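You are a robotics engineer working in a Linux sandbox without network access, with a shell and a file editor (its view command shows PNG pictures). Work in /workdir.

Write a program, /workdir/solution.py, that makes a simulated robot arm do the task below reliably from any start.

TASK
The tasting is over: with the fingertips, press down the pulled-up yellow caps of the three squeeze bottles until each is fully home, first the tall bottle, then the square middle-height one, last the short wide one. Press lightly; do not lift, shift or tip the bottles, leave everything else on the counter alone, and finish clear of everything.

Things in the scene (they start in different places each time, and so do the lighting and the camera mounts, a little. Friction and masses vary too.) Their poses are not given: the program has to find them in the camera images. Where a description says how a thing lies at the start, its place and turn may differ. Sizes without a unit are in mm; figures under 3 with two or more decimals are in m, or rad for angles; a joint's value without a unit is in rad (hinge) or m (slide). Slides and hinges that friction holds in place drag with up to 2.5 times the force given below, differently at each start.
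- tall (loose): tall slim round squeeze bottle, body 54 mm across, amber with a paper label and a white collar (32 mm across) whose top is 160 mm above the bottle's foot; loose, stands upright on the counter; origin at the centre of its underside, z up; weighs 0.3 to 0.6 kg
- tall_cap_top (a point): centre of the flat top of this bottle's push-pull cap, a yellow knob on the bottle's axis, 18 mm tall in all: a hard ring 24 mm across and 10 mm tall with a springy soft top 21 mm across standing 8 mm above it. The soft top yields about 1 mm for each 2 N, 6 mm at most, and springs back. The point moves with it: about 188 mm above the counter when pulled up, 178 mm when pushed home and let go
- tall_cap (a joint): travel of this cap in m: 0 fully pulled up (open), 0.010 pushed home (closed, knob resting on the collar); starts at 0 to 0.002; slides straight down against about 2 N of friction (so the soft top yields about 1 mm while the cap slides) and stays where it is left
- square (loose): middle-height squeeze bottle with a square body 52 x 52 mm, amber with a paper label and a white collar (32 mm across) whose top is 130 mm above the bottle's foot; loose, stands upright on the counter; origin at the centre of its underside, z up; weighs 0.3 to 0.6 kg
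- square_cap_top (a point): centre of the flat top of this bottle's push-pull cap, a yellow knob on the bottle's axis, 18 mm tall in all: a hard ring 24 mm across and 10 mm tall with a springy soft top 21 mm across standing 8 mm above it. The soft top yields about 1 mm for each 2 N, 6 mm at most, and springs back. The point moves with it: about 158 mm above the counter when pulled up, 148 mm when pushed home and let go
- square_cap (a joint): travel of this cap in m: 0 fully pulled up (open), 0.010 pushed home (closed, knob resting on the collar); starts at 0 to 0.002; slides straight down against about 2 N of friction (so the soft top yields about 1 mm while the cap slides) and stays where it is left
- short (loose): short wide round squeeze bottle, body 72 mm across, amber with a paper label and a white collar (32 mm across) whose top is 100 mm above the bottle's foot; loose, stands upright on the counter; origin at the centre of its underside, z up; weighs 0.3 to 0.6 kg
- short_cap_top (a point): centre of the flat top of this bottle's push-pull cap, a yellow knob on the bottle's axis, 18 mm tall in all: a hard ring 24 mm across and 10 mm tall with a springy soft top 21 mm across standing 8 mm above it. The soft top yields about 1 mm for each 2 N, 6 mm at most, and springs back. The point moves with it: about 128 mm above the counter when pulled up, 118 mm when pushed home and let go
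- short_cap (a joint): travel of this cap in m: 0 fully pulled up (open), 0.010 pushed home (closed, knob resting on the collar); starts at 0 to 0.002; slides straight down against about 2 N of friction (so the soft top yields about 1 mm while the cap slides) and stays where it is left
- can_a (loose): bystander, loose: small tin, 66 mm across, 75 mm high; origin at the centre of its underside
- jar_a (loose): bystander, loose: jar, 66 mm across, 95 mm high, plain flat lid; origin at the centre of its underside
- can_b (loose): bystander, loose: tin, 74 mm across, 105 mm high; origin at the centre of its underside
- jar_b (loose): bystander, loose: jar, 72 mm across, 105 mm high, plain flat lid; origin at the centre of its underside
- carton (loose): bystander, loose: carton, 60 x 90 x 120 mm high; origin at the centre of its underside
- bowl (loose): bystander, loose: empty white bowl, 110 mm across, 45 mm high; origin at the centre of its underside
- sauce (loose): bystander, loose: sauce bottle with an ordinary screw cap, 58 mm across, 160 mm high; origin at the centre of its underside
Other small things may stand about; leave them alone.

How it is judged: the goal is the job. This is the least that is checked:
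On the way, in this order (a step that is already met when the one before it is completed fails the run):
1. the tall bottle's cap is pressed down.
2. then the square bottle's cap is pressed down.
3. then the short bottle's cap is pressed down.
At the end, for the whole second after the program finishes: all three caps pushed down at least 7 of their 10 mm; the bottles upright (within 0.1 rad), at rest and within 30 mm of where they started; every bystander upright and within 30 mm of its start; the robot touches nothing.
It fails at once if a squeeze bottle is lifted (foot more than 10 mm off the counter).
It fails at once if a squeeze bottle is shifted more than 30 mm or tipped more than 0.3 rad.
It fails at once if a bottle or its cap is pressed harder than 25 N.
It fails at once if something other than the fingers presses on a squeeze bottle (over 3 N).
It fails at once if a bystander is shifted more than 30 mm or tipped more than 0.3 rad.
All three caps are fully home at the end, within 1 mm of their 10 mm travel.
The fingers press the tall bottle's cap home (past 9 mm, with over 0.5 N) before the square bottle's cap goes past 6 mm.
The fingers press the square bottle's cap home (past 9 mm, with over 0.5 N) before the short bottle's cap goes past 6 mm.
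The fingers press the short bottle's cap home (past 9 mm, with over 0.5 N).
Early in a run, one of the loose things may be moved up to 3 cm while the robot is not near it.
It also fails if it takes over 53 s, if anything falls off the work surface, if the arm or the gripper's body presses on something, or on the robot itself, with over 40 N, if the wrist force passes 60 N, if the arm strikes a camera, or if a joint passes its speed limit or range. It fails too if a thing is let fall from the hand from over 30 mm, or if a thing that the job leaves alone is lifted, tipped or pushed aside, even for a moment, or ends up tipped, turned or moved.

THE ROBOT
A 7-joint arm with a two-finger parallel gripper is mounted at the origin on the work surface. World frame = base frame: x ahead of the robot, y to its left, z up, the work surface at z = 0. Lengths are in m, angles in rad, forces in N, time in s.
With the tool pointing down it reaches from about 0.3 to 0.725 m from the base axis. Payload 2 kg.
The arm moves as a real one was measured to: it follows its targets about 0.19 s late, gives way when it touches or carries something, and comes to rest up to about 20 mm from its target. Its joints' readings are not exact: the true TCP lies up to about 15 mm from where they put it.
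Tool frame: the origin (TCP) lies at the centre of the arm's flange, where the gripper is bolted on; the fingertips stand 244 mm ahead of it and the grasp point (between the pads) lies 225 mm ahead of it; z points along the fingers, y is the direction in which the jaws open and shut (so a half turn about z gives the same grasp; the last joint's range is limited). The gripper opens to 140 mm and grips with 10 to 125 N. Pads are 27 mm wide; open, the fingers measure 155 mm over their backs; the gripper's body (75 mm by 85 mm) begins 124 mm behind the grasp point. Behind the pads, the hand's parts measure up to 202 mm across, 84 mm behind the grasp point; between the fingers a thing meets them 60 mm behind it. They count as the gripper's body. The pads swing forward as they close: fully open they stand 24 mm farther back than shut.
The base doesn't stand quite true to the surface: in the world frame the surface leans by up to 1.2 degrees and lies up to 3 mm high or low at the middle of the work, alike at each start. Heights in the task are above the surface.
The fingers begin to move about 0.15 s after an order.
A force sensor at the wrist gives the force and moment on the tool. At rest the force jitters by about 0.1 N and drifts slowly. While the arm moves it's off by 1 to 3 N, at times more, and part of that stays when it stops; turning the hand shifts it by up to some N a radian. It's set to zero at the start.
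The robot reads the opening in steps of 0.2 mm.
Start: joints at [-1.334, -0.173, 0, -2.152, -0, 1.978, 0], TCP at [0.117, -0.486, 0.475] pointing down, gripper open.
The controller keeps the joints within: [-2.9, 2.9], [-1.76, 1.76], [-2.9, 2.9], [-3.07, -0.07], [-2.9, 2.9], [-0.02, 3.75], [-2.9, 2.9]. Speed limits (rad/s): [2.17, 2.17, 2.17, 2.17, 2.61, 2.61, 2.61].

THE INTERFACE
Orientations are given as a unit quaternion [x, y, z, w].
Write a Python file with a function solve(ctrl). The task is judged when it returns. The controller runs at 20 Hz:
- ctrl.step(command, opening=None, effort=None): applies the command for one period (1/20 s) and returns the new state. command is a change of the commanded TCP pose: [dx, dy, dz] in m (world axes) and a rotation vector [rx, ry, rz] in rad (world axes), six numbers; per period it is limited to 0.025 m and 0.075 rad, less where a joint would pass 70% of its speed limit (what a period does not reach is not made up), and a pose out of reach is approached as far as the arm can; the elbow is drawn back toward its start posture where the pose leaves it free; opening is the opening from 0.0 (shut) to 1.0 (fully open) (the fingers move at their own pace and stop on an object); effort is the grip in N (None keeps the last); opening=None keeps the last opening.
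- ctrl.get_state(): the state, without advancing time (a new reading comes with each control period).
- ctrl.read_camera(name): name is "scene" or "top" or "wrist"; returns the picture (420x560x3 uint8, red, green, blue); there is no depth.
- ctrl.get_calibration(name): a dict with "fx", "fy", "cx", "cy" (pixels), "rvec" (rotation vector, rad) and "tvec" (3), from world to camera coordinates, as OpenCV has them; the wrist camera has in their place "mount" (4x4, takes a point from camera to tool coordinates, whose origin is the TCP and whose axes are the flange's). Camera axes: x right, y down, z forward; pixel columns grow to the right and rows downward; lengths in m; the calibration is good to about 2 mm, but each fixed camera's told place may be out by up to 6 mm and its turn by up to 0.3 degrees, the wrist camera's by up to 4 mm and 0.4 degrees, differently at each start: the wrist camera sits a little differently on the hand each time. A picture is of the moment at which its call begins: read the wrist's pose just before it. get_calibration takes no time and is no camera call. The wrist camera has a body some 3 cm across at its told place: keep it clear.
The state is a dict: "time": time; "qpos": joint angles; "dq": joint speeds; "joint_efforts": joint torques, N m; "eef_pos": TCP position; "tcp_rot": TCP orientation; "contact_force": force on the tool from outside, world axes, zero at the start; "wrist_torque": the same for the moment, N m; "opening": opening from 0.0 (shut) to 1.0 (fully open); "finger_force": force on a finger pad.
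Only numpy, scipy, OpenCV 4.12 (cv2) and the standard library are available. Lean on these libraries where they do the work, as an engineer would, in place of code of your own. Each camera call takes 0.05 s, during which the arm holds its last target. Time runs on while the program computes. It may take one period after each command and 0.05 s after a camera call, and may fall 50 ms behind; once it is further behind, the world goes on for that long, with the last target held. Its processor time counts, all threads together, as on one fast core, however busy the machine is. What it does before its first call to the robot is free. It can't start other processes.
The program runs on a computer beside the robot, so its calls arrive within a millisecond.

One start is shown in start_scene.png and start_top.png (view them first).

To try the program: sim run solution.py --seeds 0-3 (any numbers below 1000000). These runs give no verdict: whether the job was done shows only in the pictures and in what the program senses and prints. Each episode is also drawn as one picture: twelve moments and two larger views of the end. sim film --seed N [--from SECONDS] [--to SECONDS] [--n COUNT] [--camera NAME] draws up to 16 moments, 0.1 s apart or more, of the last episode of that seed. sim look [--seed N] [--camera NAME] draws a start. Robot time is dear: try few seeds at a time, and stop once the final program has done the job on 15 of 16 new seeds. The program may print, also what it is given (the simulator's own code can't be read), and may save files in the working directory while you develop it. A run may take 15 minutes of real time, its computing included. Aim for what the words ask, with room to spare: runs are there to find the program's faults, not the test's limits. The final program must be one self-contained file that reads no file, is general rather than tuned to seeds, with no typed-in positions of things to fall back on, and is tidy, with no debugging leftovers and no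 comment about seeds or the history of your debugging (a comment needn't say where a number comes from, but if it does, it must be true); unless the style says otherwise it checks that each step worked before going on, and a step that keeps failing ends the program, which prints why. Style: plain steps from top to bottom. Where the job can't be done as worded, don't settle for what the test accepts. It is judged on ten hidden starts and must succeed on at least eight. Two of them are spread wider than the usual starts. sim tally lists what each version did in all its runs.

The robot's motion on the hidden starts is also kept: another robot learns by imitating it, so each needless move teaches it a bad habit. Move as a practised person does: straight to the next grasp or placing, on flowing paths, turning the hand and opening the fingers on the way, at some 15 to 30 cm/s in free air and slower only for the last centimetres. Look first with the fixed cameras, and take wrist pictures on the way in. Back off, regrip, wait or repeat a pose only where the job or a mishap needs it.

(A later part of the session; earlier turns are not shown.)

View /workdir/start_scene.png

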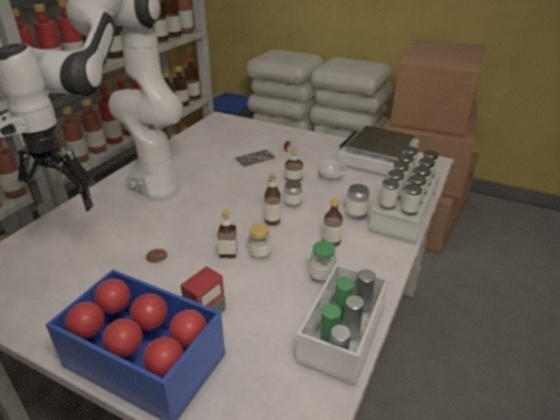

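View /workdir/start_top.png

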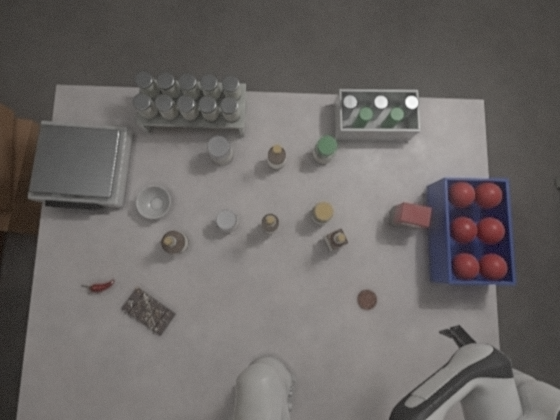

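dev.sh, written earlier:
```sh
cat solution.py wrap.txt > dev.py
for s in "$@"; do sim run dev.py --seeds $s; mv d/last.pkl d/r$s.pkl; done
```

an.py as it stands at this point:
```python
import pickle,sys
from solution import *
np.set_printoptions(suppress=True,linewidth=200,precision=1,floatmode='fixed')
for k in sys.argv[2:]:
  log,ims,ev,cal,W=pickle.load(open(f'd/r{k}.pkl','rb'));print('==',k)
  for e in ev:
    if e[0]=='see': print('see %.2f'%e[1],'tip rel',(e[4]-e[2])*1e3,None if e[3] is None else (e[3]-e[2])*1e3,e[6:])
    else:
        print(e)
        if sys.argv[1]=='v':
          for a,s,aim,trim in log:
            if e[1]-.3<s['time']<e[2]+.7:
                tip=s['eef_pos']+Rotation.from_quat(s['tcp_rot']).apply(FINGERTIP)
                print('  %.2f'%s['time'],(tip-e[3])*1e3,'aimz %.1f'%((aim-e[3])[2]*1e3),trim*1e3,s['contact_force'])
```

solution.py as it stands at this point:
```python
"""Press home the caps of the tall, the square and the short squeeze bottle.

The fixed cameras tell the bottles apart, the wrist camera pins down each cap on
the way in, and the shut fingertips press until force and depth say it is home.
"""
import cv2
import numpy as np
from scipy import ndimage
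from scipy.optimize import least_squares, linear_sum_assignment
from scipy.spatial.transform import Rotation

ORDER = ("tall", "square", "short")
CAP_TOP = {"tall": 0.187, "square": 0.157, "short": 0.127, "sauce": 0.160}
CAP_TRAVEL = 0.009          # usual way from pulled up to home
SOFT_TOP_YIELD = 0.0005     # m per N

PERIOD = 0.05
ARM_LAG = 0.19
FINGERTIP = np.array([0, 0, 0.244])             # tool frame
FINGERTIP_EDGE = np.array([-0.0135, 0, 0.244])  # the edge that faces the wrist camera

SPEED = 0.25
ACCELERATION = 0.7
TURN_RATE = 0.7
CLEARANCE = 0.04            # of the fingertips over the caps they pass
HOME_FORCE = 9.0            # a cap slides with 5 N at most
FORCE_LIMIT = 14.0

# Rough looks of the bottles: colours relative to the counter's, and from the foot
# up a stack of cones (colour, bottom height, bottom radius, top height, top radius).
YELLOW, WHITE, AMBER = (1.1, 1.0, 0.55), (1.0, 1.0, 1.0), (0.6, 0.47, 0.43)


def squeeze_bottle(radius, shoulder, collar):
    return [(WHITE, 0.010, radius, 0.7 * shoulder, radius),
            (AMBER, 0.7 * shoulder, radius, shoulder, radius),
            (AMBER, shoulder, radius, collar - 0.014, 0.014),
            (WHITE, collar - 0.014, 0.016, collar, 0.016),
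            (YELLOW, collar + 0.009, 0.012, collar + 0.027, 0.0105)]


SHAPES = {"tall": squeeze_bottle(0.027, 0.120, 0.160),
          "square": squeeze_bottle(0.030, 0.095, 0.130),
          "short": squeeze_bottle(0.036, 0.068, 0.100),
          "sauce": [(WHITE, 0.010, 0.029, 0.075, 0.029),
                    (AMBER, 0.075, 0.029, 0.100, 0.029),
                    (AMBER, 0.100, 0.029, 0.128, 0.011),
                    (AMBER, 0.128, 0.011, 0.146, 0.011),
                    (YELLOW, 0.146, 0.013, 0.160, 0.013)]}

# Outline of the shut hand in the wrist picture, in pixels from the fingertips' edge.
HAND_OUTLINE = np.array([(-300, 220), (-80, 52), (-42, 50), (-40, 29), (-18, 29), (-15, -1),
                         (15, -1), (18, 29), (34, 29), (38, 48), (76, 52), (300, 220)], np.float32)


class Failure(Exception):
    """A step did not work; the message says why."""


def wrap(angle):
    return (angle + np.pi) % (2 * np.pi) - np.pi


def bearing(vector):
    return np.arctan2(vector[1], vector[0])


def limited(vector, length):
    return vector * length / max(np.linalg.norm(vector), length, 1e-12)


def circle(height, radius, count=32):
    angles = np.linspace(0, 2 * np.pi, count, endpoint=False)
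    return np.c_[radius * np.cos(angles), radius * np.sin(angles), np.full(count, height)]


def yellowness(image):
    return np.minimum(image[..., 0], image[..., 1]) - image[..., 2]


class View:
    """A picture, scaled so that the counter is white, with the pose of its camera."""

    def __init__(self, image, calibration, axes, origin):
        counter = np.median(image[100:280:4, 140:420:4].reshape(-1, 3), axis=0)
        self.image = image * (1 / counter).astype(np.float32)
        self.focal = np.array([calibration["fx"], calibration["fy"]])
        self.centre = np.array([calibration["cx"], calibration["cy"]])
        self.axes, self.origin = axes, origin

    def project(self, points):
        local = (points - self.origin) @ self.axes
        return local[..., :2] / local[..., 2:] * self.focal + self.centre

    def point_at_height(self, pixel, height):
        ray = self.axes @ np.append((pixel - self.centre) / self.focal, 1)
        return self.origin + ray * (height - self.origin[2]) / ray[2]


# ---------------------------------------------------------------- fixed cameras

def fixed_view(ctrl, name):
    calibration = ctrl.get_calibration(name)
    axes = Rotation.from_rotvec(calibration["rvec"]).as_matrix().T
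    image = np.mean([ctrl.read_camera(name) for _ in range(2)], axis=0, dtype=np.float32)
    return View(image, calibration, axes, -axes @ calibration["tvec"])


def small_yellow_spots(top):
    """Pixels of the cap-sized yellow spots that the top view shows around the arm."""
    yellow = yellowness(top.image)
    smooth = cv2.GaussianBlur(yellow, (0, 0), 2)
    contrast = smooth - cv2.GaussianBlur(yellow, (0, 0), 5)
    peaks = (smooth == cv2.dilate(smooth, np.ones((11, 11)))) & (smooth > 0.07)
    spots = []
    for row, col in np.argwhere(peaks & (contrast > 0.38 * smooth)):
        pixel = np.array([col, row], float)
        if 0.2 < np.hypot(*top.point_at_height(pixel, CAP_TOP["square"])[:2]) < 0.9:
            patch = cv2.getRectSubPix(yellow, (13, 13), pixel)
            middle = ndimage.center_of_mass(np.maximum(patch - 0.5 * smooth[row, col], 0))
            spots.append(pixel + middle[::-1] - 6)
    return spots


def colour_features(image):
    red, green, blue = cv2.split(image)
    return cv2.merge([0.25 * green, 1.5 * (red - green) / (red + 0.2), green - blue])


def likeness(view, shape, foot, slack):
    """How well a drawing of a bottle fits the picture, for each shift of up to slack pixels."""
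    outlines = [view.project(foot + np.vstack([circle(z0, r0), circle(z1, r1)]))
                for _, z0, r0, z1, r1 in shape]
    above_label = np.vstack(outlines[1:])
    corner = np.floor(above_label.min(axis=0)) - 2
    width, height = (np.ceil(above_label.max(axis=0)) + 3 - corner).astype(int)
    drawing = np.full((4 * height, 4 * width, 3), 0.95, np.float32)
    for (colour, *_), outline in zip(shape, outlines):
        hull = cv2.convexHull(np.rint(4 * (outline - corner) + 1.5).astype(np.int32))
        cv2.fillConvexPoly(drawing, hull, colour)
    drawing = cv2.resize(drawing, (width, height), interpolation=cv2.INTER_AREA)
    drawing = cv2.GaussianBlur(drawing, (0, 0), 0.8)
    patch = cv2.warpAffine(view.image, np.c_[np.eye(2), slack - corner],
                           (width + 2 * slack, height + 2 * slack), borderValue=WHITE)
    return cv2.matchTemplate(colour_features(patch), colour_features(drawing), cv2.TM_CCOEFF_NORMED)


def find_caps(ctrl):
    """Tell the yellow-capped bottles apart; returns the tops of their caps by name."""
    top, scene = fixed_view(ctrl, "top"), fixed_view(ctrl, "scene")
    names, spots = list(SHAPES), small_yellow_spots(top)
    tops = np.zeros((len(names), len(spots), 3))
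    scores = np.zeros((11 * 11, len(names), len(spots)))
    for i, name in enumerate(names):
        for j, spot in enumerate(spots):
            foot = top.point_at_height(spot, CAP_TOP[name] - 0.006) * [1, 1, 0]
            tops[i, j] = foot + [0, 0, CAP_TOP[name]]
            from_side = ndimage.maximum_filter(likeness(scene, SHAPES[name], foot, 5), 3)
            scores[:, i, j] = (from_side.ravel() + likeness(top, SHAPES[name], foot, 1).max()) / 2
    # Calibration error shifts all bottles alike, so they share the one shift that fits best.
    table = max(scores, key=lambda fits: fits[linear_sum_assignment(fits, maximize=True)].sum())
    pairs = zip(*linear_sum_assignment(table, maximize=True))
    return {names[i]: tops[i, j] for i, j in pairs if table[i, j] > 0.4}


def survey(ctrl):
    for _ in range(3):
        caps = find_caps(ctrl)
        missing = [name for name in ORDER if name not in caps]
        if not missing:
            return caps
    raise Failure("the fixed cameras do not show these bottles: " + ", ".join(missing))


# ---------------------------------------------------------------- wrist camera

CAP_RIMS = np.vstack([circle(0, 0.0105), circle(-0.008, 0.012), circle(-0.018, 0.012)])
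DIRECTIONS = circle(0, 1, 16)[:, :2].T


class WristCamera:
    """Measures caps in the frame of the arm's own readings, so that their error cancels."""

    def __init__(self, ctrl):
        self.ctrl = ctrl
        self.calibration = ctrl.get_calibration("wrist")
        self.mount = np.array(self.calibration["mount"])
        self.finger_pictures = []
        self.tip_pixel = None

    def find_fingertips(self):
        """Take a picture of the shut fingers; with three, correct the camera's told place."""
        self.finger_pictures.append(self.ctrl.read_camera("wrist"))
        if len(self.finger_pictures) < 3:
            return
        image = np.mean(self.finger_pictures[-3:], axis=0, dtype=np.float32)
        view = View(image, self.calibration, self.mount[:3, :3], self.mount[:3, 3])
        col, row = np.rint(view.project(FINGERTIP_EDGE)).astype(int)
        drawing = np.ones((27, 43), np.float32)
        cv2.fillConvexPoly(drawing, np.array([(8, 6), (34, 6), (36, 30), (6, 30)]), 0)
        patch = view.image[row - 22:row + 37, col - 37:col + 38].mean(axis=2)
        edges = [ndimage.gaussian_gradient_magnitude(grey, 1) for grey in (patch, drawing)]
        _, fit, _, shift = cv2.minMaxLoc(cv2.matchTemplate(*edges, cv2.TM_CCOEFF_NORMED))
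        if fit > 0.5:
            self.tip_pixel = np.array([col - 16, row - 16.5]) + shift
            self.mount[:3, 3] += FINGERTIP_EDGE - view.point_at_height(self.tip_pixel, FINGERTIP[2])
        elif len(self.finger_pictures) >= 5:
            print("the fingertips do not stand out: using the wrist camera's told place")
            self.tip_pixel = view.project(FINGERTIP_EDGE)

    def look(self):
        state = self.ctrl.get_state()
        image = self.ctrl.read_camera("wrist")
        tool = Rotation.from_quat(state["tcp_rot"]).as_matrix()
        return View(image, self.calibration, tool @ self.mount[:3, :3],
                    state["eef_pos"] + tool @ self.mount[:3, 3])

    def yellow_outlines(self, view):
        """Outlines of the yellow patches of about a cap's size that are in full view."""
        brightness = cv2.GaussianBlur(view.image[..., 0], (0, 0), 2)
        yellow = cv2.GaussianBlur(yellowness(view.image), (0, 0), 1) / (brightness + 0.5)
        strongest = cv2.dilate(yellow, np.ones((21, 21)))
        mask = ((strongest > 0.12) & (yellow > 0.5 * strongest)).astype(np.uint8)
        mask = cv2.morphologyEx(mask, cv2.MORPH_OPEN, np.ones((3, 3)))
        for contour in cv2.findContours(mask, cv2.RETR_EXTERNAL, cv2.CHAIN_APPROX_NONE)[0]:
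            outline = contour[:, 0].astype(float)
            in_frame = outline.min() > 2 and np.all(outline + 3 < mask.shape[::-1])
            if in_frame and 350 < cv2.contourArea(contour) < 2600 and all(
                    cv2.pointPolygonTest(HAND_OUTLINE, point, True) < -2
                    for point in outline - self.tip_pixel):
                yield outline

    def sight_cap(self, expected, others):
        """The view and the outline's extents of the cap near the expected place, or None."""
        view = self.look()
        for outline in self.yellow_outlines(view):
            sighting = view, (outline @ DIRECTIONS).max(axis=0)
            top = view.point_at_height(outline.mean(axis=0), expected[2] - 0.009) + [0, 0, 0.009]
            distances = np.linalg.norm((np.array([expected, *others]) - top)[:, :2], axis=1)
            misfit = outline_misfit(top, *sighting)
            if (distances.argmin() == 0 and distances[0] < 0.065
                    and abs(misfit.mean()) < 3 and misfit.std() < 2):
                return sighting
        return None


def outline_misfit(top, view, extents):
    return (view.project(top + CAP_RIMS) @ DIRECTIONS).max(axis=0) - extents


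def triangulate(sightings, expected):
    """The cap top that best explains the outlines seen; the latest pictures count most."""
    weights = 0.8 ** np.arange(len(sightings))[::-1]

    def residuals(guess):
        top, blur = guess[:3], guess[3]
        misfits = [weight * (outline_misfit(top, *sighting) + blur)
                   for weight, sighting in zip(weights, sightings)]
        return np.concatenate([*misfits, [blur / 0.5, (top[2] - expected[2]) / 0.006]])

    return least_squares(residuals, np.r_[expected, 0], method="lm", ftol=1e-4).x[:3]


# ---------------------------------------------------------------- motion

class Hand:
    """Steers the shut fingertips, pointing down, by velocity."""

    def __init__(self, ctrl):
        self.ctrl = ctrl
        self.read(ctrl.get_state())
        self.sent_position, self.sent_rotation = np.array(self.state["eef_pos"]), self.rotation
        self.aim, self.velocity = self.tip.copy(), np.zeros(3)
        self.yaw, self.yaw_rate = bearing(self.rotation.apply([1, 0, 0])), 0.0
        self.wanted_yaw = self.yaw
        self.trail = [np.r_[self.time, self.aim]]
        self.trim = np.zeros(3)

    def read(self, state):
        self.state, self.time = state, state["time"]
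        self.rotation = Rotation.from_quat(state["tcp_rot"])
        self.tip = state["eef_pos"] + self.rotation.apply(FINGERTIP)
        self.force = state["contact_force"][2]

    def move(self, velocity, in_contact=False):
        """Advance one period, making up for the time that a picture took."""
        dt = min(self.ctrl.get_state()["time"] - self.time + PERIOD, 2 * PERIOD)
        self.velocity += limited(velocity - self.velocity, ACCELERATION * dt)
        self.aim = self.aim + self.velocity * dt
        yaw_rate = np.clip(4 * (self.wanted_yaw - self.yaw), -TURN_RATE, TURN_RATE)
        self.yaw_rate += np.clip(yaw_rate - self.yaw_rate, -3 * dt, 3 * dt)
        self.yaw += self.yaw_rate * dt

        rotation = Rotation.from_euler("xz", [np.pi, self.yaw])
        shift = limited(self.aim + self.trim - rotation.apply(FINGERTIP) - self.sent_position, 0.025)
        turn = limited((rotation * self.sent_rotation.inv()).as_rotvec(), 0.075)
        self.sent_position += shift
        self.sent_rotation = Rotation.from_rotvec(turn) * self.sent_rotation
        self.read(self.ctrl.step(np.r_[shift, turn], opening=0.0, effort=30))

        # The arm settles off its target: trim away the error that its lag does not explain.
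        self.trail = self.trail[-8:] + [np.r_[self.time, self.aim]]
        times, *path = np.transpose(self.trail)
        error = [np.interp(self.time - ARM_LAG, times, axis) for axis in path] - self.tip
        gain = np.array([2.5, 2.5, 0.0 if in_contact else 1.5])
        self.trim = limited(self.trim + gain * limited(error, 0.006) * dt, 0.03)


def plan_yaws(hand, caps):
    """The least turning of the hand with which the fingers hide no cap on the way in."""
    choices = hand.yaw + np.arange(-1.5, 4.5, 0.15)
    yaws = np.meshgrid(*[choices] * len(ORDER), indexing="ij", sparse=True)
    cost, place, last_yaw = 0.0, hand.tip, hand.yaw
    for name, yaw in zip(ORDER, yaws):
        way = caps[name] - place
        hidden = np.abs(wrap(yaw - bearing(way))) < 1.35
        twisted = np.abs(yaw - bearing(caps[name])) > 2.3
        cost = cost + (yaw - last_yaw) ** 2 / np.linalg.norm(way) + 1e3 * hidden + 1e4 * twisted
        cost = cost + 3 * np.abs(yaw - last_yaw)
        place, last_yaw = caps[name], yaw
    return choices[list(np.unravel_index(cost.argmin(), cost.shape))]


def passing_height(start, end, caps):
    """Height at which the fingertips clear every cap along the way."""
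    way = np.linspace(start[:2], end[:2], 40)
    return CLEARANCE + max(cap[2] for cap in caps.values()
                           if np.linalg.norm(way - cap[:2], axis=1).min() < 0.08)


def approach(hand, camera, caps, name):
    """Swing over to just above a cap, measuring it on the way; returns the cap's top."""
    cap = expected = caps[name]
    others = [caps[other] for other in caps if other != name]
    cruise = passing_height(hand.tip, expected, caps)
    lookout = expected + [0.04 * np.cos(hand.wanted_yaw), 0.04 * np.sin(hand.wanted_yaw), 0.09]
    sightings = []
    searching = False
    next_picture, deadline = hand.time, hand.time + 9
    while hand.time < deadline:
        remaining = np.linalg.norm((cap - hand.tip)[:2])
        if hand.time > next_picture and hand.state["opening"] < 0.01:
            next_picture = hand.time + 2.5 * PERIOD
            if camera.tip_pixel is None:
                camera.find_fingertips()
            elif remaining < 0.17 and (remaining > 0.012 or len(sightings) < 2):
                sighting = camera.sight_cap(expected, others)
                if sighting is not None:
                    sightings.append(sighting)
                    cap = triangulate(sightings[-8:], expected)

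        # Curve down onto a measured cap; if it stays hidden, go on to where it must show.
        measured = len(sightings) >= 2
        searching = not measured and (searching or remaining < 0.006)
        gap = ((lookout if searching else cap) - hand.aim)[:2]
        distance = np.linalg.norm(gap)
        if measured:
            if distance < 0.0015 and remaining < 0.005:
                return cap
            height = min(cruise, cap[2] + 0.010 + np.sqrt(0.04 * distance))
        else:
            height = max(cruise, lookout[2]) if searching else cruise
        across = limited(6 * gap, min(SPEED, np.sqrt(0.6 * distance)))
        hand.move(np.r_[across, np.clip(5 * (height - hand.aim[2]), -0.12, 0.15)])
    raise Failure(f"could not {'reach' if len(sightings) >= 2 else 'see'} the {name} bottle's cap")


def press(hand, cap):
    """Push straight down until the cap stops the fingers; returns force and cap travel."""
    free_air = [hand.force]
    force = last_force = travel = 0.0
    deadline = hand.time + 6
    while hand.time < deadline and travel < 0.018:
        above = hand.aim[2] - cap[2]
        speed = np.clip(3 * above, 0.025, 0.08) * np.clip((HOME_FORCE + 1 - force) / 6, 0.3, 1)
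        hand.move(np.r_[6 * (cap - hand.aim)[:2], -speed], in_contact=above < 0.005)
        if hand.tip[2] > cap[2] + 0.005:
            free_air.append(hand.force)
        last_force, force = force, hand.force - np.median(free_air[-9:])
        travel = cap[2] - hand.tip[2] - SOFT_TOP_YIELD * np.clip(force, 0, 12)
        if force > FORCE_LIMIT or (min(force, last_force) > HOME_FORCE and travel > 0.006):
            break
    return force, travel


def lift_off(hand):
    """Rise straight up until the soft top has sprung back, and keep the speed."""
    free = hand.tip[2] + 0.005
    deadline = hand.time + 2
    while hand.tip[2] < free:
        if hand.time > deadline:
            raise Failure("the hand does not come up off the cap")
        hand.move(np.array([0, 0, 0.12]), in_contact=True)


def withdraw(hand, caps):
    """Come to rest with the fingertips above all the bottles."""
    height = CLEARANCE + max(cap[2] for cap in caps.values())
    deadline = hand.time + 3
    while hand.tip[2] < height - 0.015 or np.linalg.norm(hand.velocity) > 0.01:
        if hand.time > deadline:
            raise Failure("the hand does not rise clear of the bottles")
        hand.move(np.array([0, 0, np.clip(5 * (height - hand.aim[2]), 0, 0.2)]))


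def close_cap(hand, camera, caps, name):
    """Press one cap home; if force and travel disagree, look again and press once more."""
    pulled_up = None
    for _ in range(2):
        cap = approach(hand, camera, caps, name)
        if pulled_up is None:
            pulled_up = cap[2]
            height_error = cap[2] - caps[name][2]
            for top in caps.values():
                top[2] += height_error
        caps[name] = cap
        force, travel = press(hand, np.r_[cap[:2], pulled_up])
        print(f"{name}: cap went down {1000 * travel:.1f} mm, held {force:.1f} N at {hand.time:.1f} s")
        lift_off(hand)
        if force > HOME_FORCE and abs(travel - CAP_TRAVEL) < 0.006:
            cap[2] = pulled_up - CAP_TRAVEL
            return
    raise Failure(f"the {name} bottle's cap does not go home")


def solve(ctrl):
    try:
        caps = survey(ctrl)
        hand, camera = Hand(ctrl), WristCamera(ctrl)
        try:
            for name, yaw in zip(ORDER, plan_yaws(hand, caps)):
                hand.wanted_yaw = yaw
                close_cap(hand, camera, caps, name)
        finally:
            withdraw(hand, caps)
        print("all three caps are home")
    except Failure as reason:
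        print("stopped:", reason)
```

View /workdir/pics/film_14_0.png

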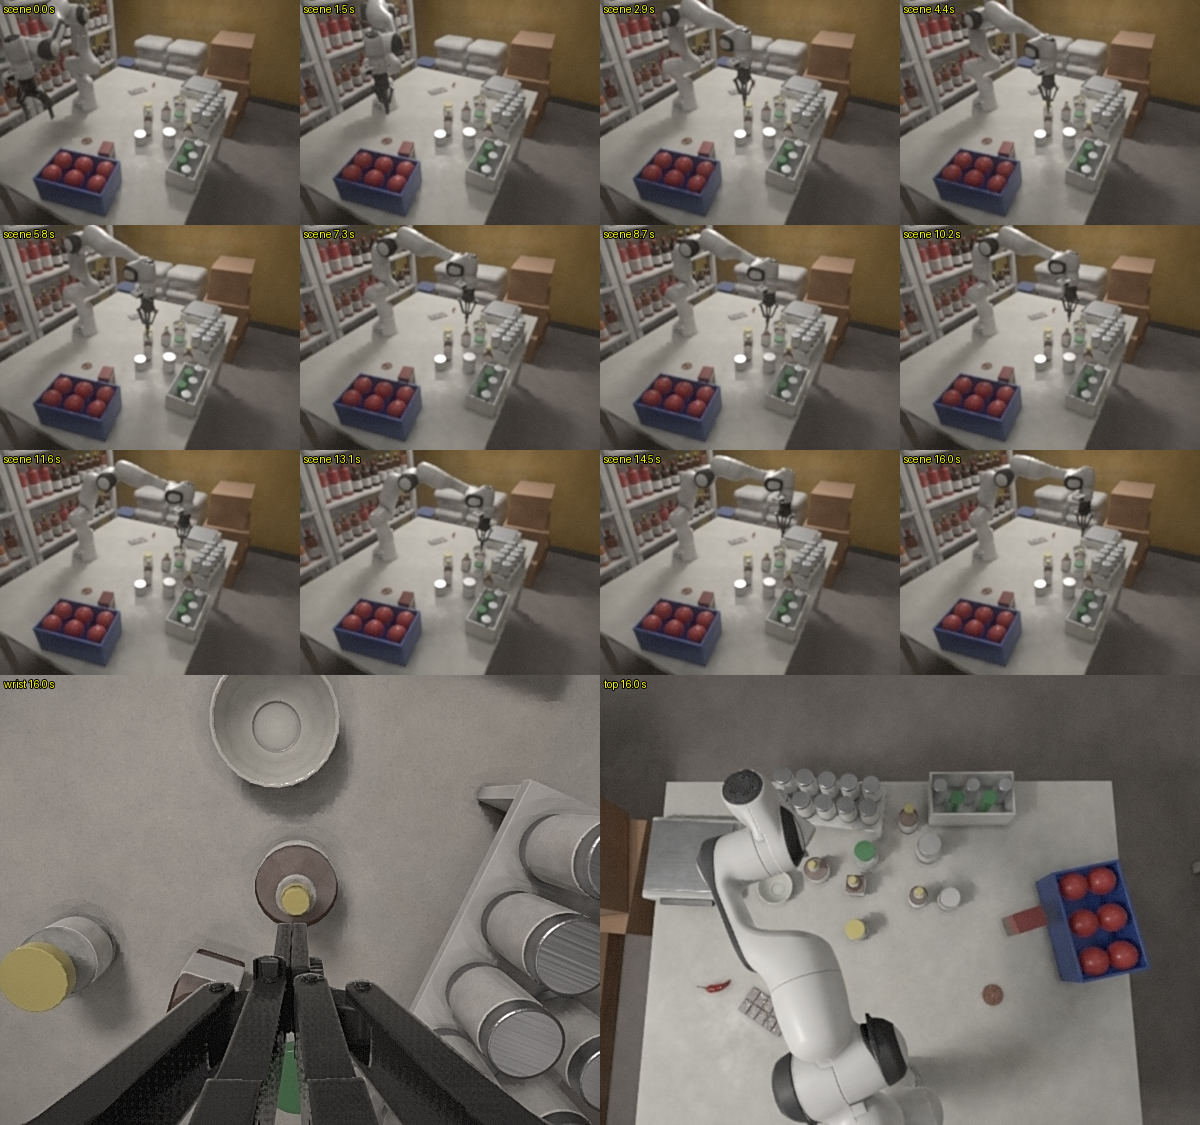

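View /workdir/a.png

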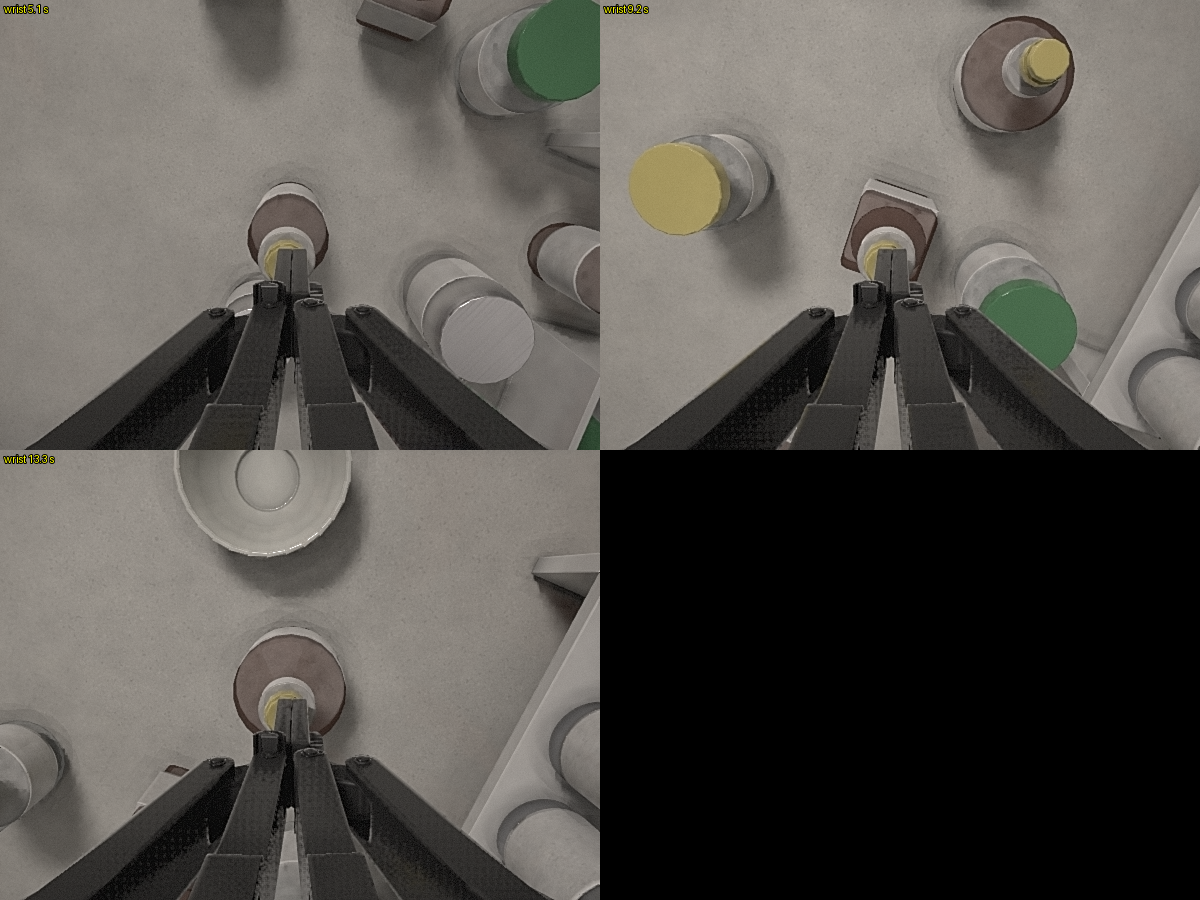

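```bash
cd /workdir; python3 - <<'E'
s=open('solution.py').read()
def r(a,b):
    global s
    assert a in s,a
    s=s.replace(a,b)
r("HOME_FORCE = 9.0 ","HOME_FORCE = 9.5 ")
r("(outline @ DIRECTIONS).max(axis=0)\n","(outline @ DIRECTIONS).max(axis=0) + OUTLINE_INSET\n")
r("DIRECTIONS = circle(0, 1, 16)[:, :2].T\n","DIRECTIONS = circle(0, 1, 16)[:, :2].T\nOUTLINE_INSET = 1.5         # pixels by which a traced outline lies inside the cap's edge\n")
r("[blur / 0.5,","[blur / 0.3,")
r("        self.trim = np.zeros(3)\n","        self.error, self.trim = np.zeros(3), np.zeros(3)\n")
r('''    def move(self, velocity, in_contact=False):
        """Advance one period, making up for the time that a picture took."""''','''    def move(self, velocity, contact=None):
        """Advance one period, and the time a picture took; contact is the force felt, if any."""''')
r('state["contact_force"][2]','np.array(state["contact_force"])')
r('''        shift = limited(self.aim + self.trim - rotation''','''        target = self.aim + self.trim + self.error * [1.3, 1.3, 0]
        shift = limited(target - rotation''')
r('''        # The arm settles off its target: trim away the error that its lag does not explain.
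''','''        # The arm settles off its target: trim away the error that its lag does not explain,
        # or, in contact, the sideways force that could tip a bottle.
''')
r('''        gain = np.array([2.5, 2.5, 0.0 if in_contact else 1.5])
        self.trim = limited(self.trim + gain * limited(error, 0.006) * dt, 0.03)
''','''        self.error += 0.6 * (limited(error, 0.006) - self.error)
        trim_rate = 2 * self.error if contact is None else limited(contact * [0.006, 0.006, 0], 0.01)
        self.trim = limited(self.trim + trim_rate * dt, 0.03)
''')
a=s.index("    free_air = [hand.force]");b=s.index("def lift_off")
s=s[:a]+'''    free_air, felt = [hand.force], np.zeros(3)
    touch, force, travel = cap[2], 0.0, 0.0
    deadline = hand.time + 6
    while hand.time < deadline and travel < 0.018:
        speed = np.clip(3 * (hand.aim[2] - cap[2]), 0.03, 0.08)
        speed *= np.clip((HOME_FORCE + 1 - force) / 6, 0.4, 1)
        hand.move(np.r_[6 * (cap - hand.aim)[:2], -speed], felt if force > TOUCH_FORCE else None)
        if hand.tip[2] > cap[2] + 0.006:
            free_air.append(hand.force)
        felt = hand.force - np.median(free_air[-9:], axis=0)
        last_force, force = force, felt[2]
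        unloaded_top = hand.tip[2] + SOFT_TOP_YIELD * np.clip(force, 0, 12)
        if force < TOUCH_FORCE:
            touch = np.clip(unloaded_top, cap[2] - 0.003, cap[2] + 0.008)
        travel = touch - unloaded_top
        if force > FORCE_LIMIT or (min(force, last_force) > HOME_FORCE and travel > 0.006):
            break
    return force, travel


'''+s[b:]
r("HOME_FORCE = 9.5","TOUCH_FORCE = 1.2\nHOME_FORCE = 9.5")
r("0.12]), in_contact=True)","0.12]), contact=np.zeros(3))")
r("free = hand.tip[2] + 0.005","free = hand.tip[2] + 0.006")
open('solution.py','w').write(s)
E
cat > pl.py <<'E'
import pickle,sys
from solution import *
np.set_printoptions(suppress=True,linewidth=200,precision=1,floatmode='fixed')
rows=[]
for k in sys.argv[1:]:
  log,ims,ev,cal,W=pickle.load(open(f'd/r{k}.pkl','rb'))
  t=np.array([l[1]['time'] for l in log]);F=np.array([l[1]['contact_force'] for l in log])
  P=np.array([l[1]['eef_pos']+Rotation.from_quat(l[1]['tcp_rot']).apply(FINGERTIP) for l in log])*1e3
  A=np.array([l[0] for l in log])
  im=np.full((300,2000,3),255,'u1')
  def L(x,y,c):cv2.polylines(im,[np.c_[x,y].astype('i4')],False,c,1,cv2.LINE_AA)
  for i,e in enumerate([e for e in ev if e[0]=='press'][:3]):
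    m=(t>e[1])&(t<e[2]+.6);d=P[m]-e[3]*1e3;x=i*300+150-d[:,2]*7
    for y in (150,280,180):L([i*300,i*300+290],[y,y],(200,200,200))
    L(x,280-F[m,2]*10,(0,0,0));L(x,280-np.hypot(*F[m,:2].T)*10,(255,0,0));L([i*300,i*300+290],[70,70],(200,200,200));L(x,70-d[:,0]*10,(0,0,255));L(x,70-d[:,1]*10,(0,160,0))
    c=F[m,2]>2;print(k,'touch',d[c][0],'drift',np.linalg.norm((d[c]-d[c][0])[:,:2],axis=1).max().round(1),'side',np.hypot(*F[m,:2][c].T).max().round(1))
  L(1050-P[:,1]*.35,300-P[:,0]*.35,(0,0,0));L(1050-P[:,1]*.35,400-P[:,2]*1,(0,0,255))
  for j,c in enumerate([(0,0,255),(0,160,0),(255,0,0)]):L(1260+t*42,150-np.gradient(P[:,j],t)*.45,c)
  L(1260+t*42,150-np.cumsum(A[:,5])*50,(0,0,0))
  rows.append(im)
cv2.imwrite('a.png',np.vstack(rows))
E
sh dev.sh 1 5 7 8; python3 an.py s 1 5 7 8; python3 pl.py 0 1 5 7 8
```

View /workdir/a.png

```text
seed 1: ran (16.0 s)
  peaks (forces smoothed over 0.04 s; joint_speed as a share of its limit): {'wrist_N': 10.8, 'joint_speed': 0.44}
  printed:
    tall: cap went down 9.4 mm, held 9.8 N at 5.5 s
    square: cap went down 9.4 mm, held 10.3 N at 9.8 s
    short: cap went down 9.8 mm, held 10.3 N at 13.5 s
    all three caps are home
    mount fix [-3.3 -3.4 -0. ] [260.  227.5]
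seed 1 drawn, picture: /workdir/pics/film_15_1.png
1 run
seed 5: ran (14.25 s)
  peaks (forces smoothed over 0.04 s; joint_speed as a share of its limit): {'wrist_N': 10.98, 'joint_speed': 0.32}
  printed:
    tall: cap went down 8.6 mm, held 10.3 N at 4.2 s
    square: cap went down 9.0 mm, held 9.9 N at 8.6 s
    short: cap went down 9.3 mm, held 10.4 N at 11.7 s
    all three caps are home
    mount fix [ 2.3  1.  -0. ] [268.  217.5]
seed 5 drawn, picture: /workdir/pics/film_16_5.png
1 run
seed 7: ran (15.25 s)
  peaks (forces smoothed over 0.04 s; joint_speed as a share of its limit): {'wrist_N': 10.93, 'joint_speed': 0.25}
  printed:
    tall: cap went down 7.6 mm, held 10.1 N at 4.0 s
    square: cap went down 9.1 mm, held 10.3 N at 8.9 s
    short: cap went down 9.9 mm, held 10.2 N at 12.7 s
    all three caps are home
    mount fix [-2.1 -1.2  0. ] [264.  225.5]
seed 7 drawn, picture: /workdir/pics/film_17_7.png
1 run
seed 8: ran (18.4 s)
  peaks (forces smoothed over 0.04 s; joint_speed as a share of its limit): {'wrist_N': 10.61, 'joint_speed': 0.43}
  printed:
    tall: cap went down 10.4 mm, held 9.9 N at 5.7 s
    square: cap went down 10.0 mm, held 10.0 N at 10.8 s
    short: cap went down 9.1 mm, held 10.0 N at 15.9 s
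    all three caps are home
    mount fix [-2.7 -1.2 -0. ] [264.  226.5]
seed 8 drawn, picture: /workdir/pics/film_18_8.png
1 run
== 1
see 2.90 tip rel [ -78.3 -130.7   41.6] [ 15.0 -13.8   3.8] [array([-0.2,  0.5])]
see 3.05 tip rel [-61.1 -96.7  40.8] [ 13.8 -14.4   6.0] [array([-0.4,  0.3])]
see 3.20 tip rel [-42.4 -74.9  41.2] [ 13.7 -14.4   6.1] [array([-0.3,  0.4])]
see 3.35 tip rel [-21.3 -55.3  41.4] [ 13.1 -14.6   7.0] [array([-0.2,  0.3])]
see 3.50 tip rel [ -3.0 -32.9  40.4] None []
('press', 3.65, 5.45, array([0.5, 0.1, 0.2]), (np.float64(9.802528850899513), np.float64(0.009353149070837952)))
see 6.90 tip rel [ -0.9 165.3  61.3] None []
see 7.05 tip rel [ -3.1 131.2  61.2] [  7.8 -19.3   2.7] [array([-0.2,  0.4])]
see 7.20 tip rel [-6.3 99.4 61.1] [  7.6 -18.7   3.6] [array([-0.1,  0.3])]
see 7.35 tip rel [-6.9 63.4 62.7] [  7.6 -18.8   3.3] [array([-0.2,  0.4])]
see 7.50 tip rel [-3.1 27.8 63.5] [  7.5 -18.6   3.7] [array([-0.3,  0.3])]
see 7.65 tip rel [ 0.2  2.4 58.7] None []
('press', 7.9, 9.75, array([ 0.5, -0.2,  0.2]), (np.float64(10.252946372361954), np.float64(0.009406401920808743)))
see 10.90 tip rel [ -98.1 -104.9   71.6] [ 10.9 -20.3  -0.7] [array([0.0, 0.4])]
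see 11.05 tip rel [-71.8 -71.6  68.2] [ 12.1 -20.0  -2.5] [array([-0.3,  0.5])]
see 11.20 tip rel [-45.8 -51.5  64.2] [ 12.2 -19.9  -2.5] [array([-0.7,  0.5])]
see 11.35 tip rel [-21.9 -42.6  58.5] [ 12.6 -19.8  -3.2] [array([-1.0,  0.3])]
see 11.50 tip rel [ -1.7 -34.0  48.2] None []
('press', 11.65, 13.5, array([ 0.7, -0.0,  0.1]), (np.float64(10.255171286711485), np.float64(0.009829884340335687)))
== 5
see 1.70 tip rel [-113.2 -122.0   39.7] [  7.5 -11.0  -0.3] [array([0.0, 0.3])]
see 1.85 tip rel [-96.1 -99.9  39.6] [  8.5 -10.6  -1.9] [array([-0.0,  0.5])]
see 2.00 tip rel [-80.8 -78.3  38.5] [  7.7 -10.9  -0.5] [array([-0.1,  0.3])]
see 2.15 tip rel [-56.7 -53.0  40.1] [  7.1 -11.1   0.7] [array([0.1, 0.4])]
see 2.30 tip rel [-29.2 -28.2  41.7] [  6.0 -11.3   2.7] [array([0.1, 0.4])]
see 2.45 tip rel [ -8.8 -12.4  41.2] None []
('press', 2.65, 4.25, array([ 0.4, -0.2,  0.2]), (np.float64(10.343164099708908), np.float64(0.008636932824171606)))
see 6.15 tip rel [ -62.4 -126.1   60.7] [13.3 -7.5  0.1] [array([0.0, 0.3])]
see 6.30 tip rel [-47.6 -92.7  60.2] [13.9 -6.9 -1.4] [array([0.3, 0.3])]
see 6.45 tip rel [-31.4 -65.5  61.3] [13.3 -7.2 -0.6] [array([0.4, 0.5])]
see 6.60 tip rel [-12.6 -41.9  60.6] [12.5 -7.3  0.5] [array([0.4, 0.7])]
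see 6.75 tip rel [  4.3 -20.2  52.9] None []
('press', 6.85, 8.55, array([0.6, 0.2, 0.2]), (np.float64(9.86183515809806), np.float64(0.008991886478597777)))
see 9.05 tip rel [21.9 83.4 31.0] [ 7.8 -8.5  3.1] [array([-0.2,  0.5])]
see 9.20 tip rel [19.8 82.7 40.7] [ 8.0 -8.8  2.7] [array([-0.3,  0.6])]
see 9.35 tip rel [17.8 74.0 55.1] [ 8.5 -9.6  1.3] [array([-0.3,  0.7])]
see 9.50 tip rel [20.3 53.0 66.0] [  8.9 -10.0   0.5] [array([-0.5,  0.5])]
see 9.65 tip rel [18.0 22.2 63.6] [ 8.6 -8.9  3.3] [array([0.2, 0.6])]
('press', 9.85, 11.7, array([0.6, 0.1, 0.1]), (np.float64(10.3530742668529), np.float64(0.009297312065882885)))
== 7
see 1.55 tip rel [-122.2  -38.8   38.5] [  0.6 -10.8   6.6] [array([-0.3,  0.6])]
see 1.70 tip rel [-78.8 -21.6  38.0] [  1.4 -11.1   5.2] [array([-0.0,  0.4])]
see 1.85 tip rel [-51.7 -17.4  38.2] [  0.9 -10.9   6.0] [array([0.2, 0.3])]
see 2.00 tip rel [-33.2 -19.2  38.3] [  0.7 -10.6   6.5] [array([0.3, 0.4])]
see 2.15 tip rel [-14.9 -18.0  38.1] None []
('press', 2.25, 4.0, array([ 0.5, -0.4,  0.2]), (np.float64(10.107317529045188), np.float64(0.007584937712053069)))
see 6.35 tip rel [  -3.1 -136.9   61.7] [11.1 -5.0 -2.6] [array([0.1, 0.5])]
see 6.50 tip rel [ -2.5 -96.4  60.9] [10.8 -5.8  1.5] [array([0.2, 0.3])]
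see 6.65 tip rel [ -3.8 -62.2  60.2] [10.8 -5.9  2.0] [array([0.2, 0.4])]
see 6.80 tip rel [ -2.6 -37.3  58.7] [10.8 -6.0  2.4] [array([0.3, 0.4])]
see 6.95 tip rel [  3.0 -18.6  52.2] [10.8 -6.0  2.2] [array([0.5, 0.6])]
('press', 7.1, 8.95, array([0.5, 0.1, 0.2]), (np.float64(10.272979764849975), np.float64(0.009138025073832268)))
see 9.50 tip rel [ -14.4 -157.5   26.8] None []
see 9.65 tip rel [ -14.8 -157.9   39.0] None []
see 9.80 tip rel [ -13.1 -148.9   54.6] None []
see 9.95 tip rel [ -12.5 -125.6   66.6] [14.1 -3.7 -2.2] [array([0.1, 0.3])]
see 10.10 tip rel [-13.1 -88.6  69.7] [13.5 -4.5  1.9] [array([0.2, 0.3])]
see 10.25 tip rel [ -8.7 -51.5  67.3] [13.4 -4.5  2.1] [array([0.3, 0.4])]
see 10.40 tip rel [  1.5 -26.8  60.7] [13.3 -4.5  2.3] [array([0.3, 0.4])]
see 10.55 tip rel [  9.0 -15.8  48.8] None []
('press', 10.85, 12.7, array([0.5, 0.3, 0.1]), (np.float64(10.232642775603205), np.float64(0.009939991108048024)))
== 8
see 3.05 tip rel [ -69.7 -136.5   41.7] [10.2 -1.6  4.6] [array([-0.2,  0.3])]
see 3.20 tip rel [ -55.3 -104.1   40.6] [ 8.6 -2.4  7.2] [array([0.1, 0.4])]
see 3.35 tip rel [-39.2 -77.8  40.4] [ 8.2 -2.6  7.9] [array([0.2, 0.6])]
see 3.50 tip rel [-21.6 -50.8  40.4] [ 8.4 -2.3  6.9] [array([0.5, 0.5])]
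see 3.65 tip rel [ -7.1 -24.6  40.0] [ 7.7 -2.5  8.3] [array([0.5, 0.6])]
('press', 3.85, 5.65, array([0.5, 0.2, 0.2]), (np.float64(9.911286370732643), np.float64(0.010360928237478528)))
see 8.15 tip rel [  9.3 153.9  62.5] [ -0.4 -10.9  -1.5] [array([0.1, 0.5])]
see 8.30 tip rel [  7.4 115.9  63.6] [-1.0 -8.9  1.4] [array([0.3, 0.4])]
see 8.45 tip rel [ 4.8 79.5 62.9] [-0.7 -9.2  0.8] [array([0.4, 0.6])]
see 8.60 tip rel [ 0.7 44.1 61.5] [-0.9 -8.3  2.6] [array([0.4, 0.6])]
see 8.75 tip rel [-1.8 16.6 57.2] None []
('press', 9.0, 10.85, array([ 0.4, -0.3,  0.2]), (np.float64(9.976984005813232), np.float64(0.010039013910334155)))
see 13.05 tip rel [-104.1 -125.6   73.4] [ 6.1 -8.9  2.2] [array([-0.2,  0.3])]
see 13.20 tip rel [ -81.4 -103.9   74.4] [ 8.0 -7.8 -1.1] [array([-0.4,  0.6])]
see 13.35 tip rel [-56.8 -75.8  74.6] [ 9.4 -6.8 -4.2] [array([-0.6,  0.9])]
see 13.50 tip rel [-32.2 -43.1  70.4] [ 9.1 -6.8 -3.8] [array([-1.0,  0.5])]
see 13.65 tip rel [-12.4 -20.2  58.8] None []
('press', 14.15, 15.9, array([0.7, 0.0, 0.1]), (np.float64(10.028545524806374), np.float64(0.00910332182340362)))
0 touch [ 3.4 -0.7  1.8] drift 1.4 side 1.5
0 touch [ 3.5  0.0 -0.8] drift 1.4 side 2.0
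0 touch [ 2.8 -0.1 -3.3] drift 1.9 side 2.5
1 touch [0.8 3.9 1.4] drift 5.5 side 2.6
1 touch [ 0.6 -1.3 -2.1] drift 1.7 side 3.0
1 touch [0.5 0.4 1.6] drift 1.7 side 1.8
5 touch [-0.1  3.1  5.6] drift 4.1 side 2.0
5 touch [0.8 4.2 5.8] drift 8.6 side 2.5
5 touch [-0.6 -2.1  1.8] drift 2.5 side 2.7
7 touch [5.2 5.0 1.3] drift 11.3 side 1.9
7 touch [-0.0  2.7  0.2] drift 1.9 side 2.0
7 touch [-1.6  4.9 -1.7] drift 9.0 side 2.0
8 touch [1.4 1.4 0.5] drift 3.6 side 1.3
8 touch [-0.1 -2.3 -1.3] drift 1.7 side 2.3
8 touch [3.3 0.9 1.8] drift 2.0 side 2.3
```

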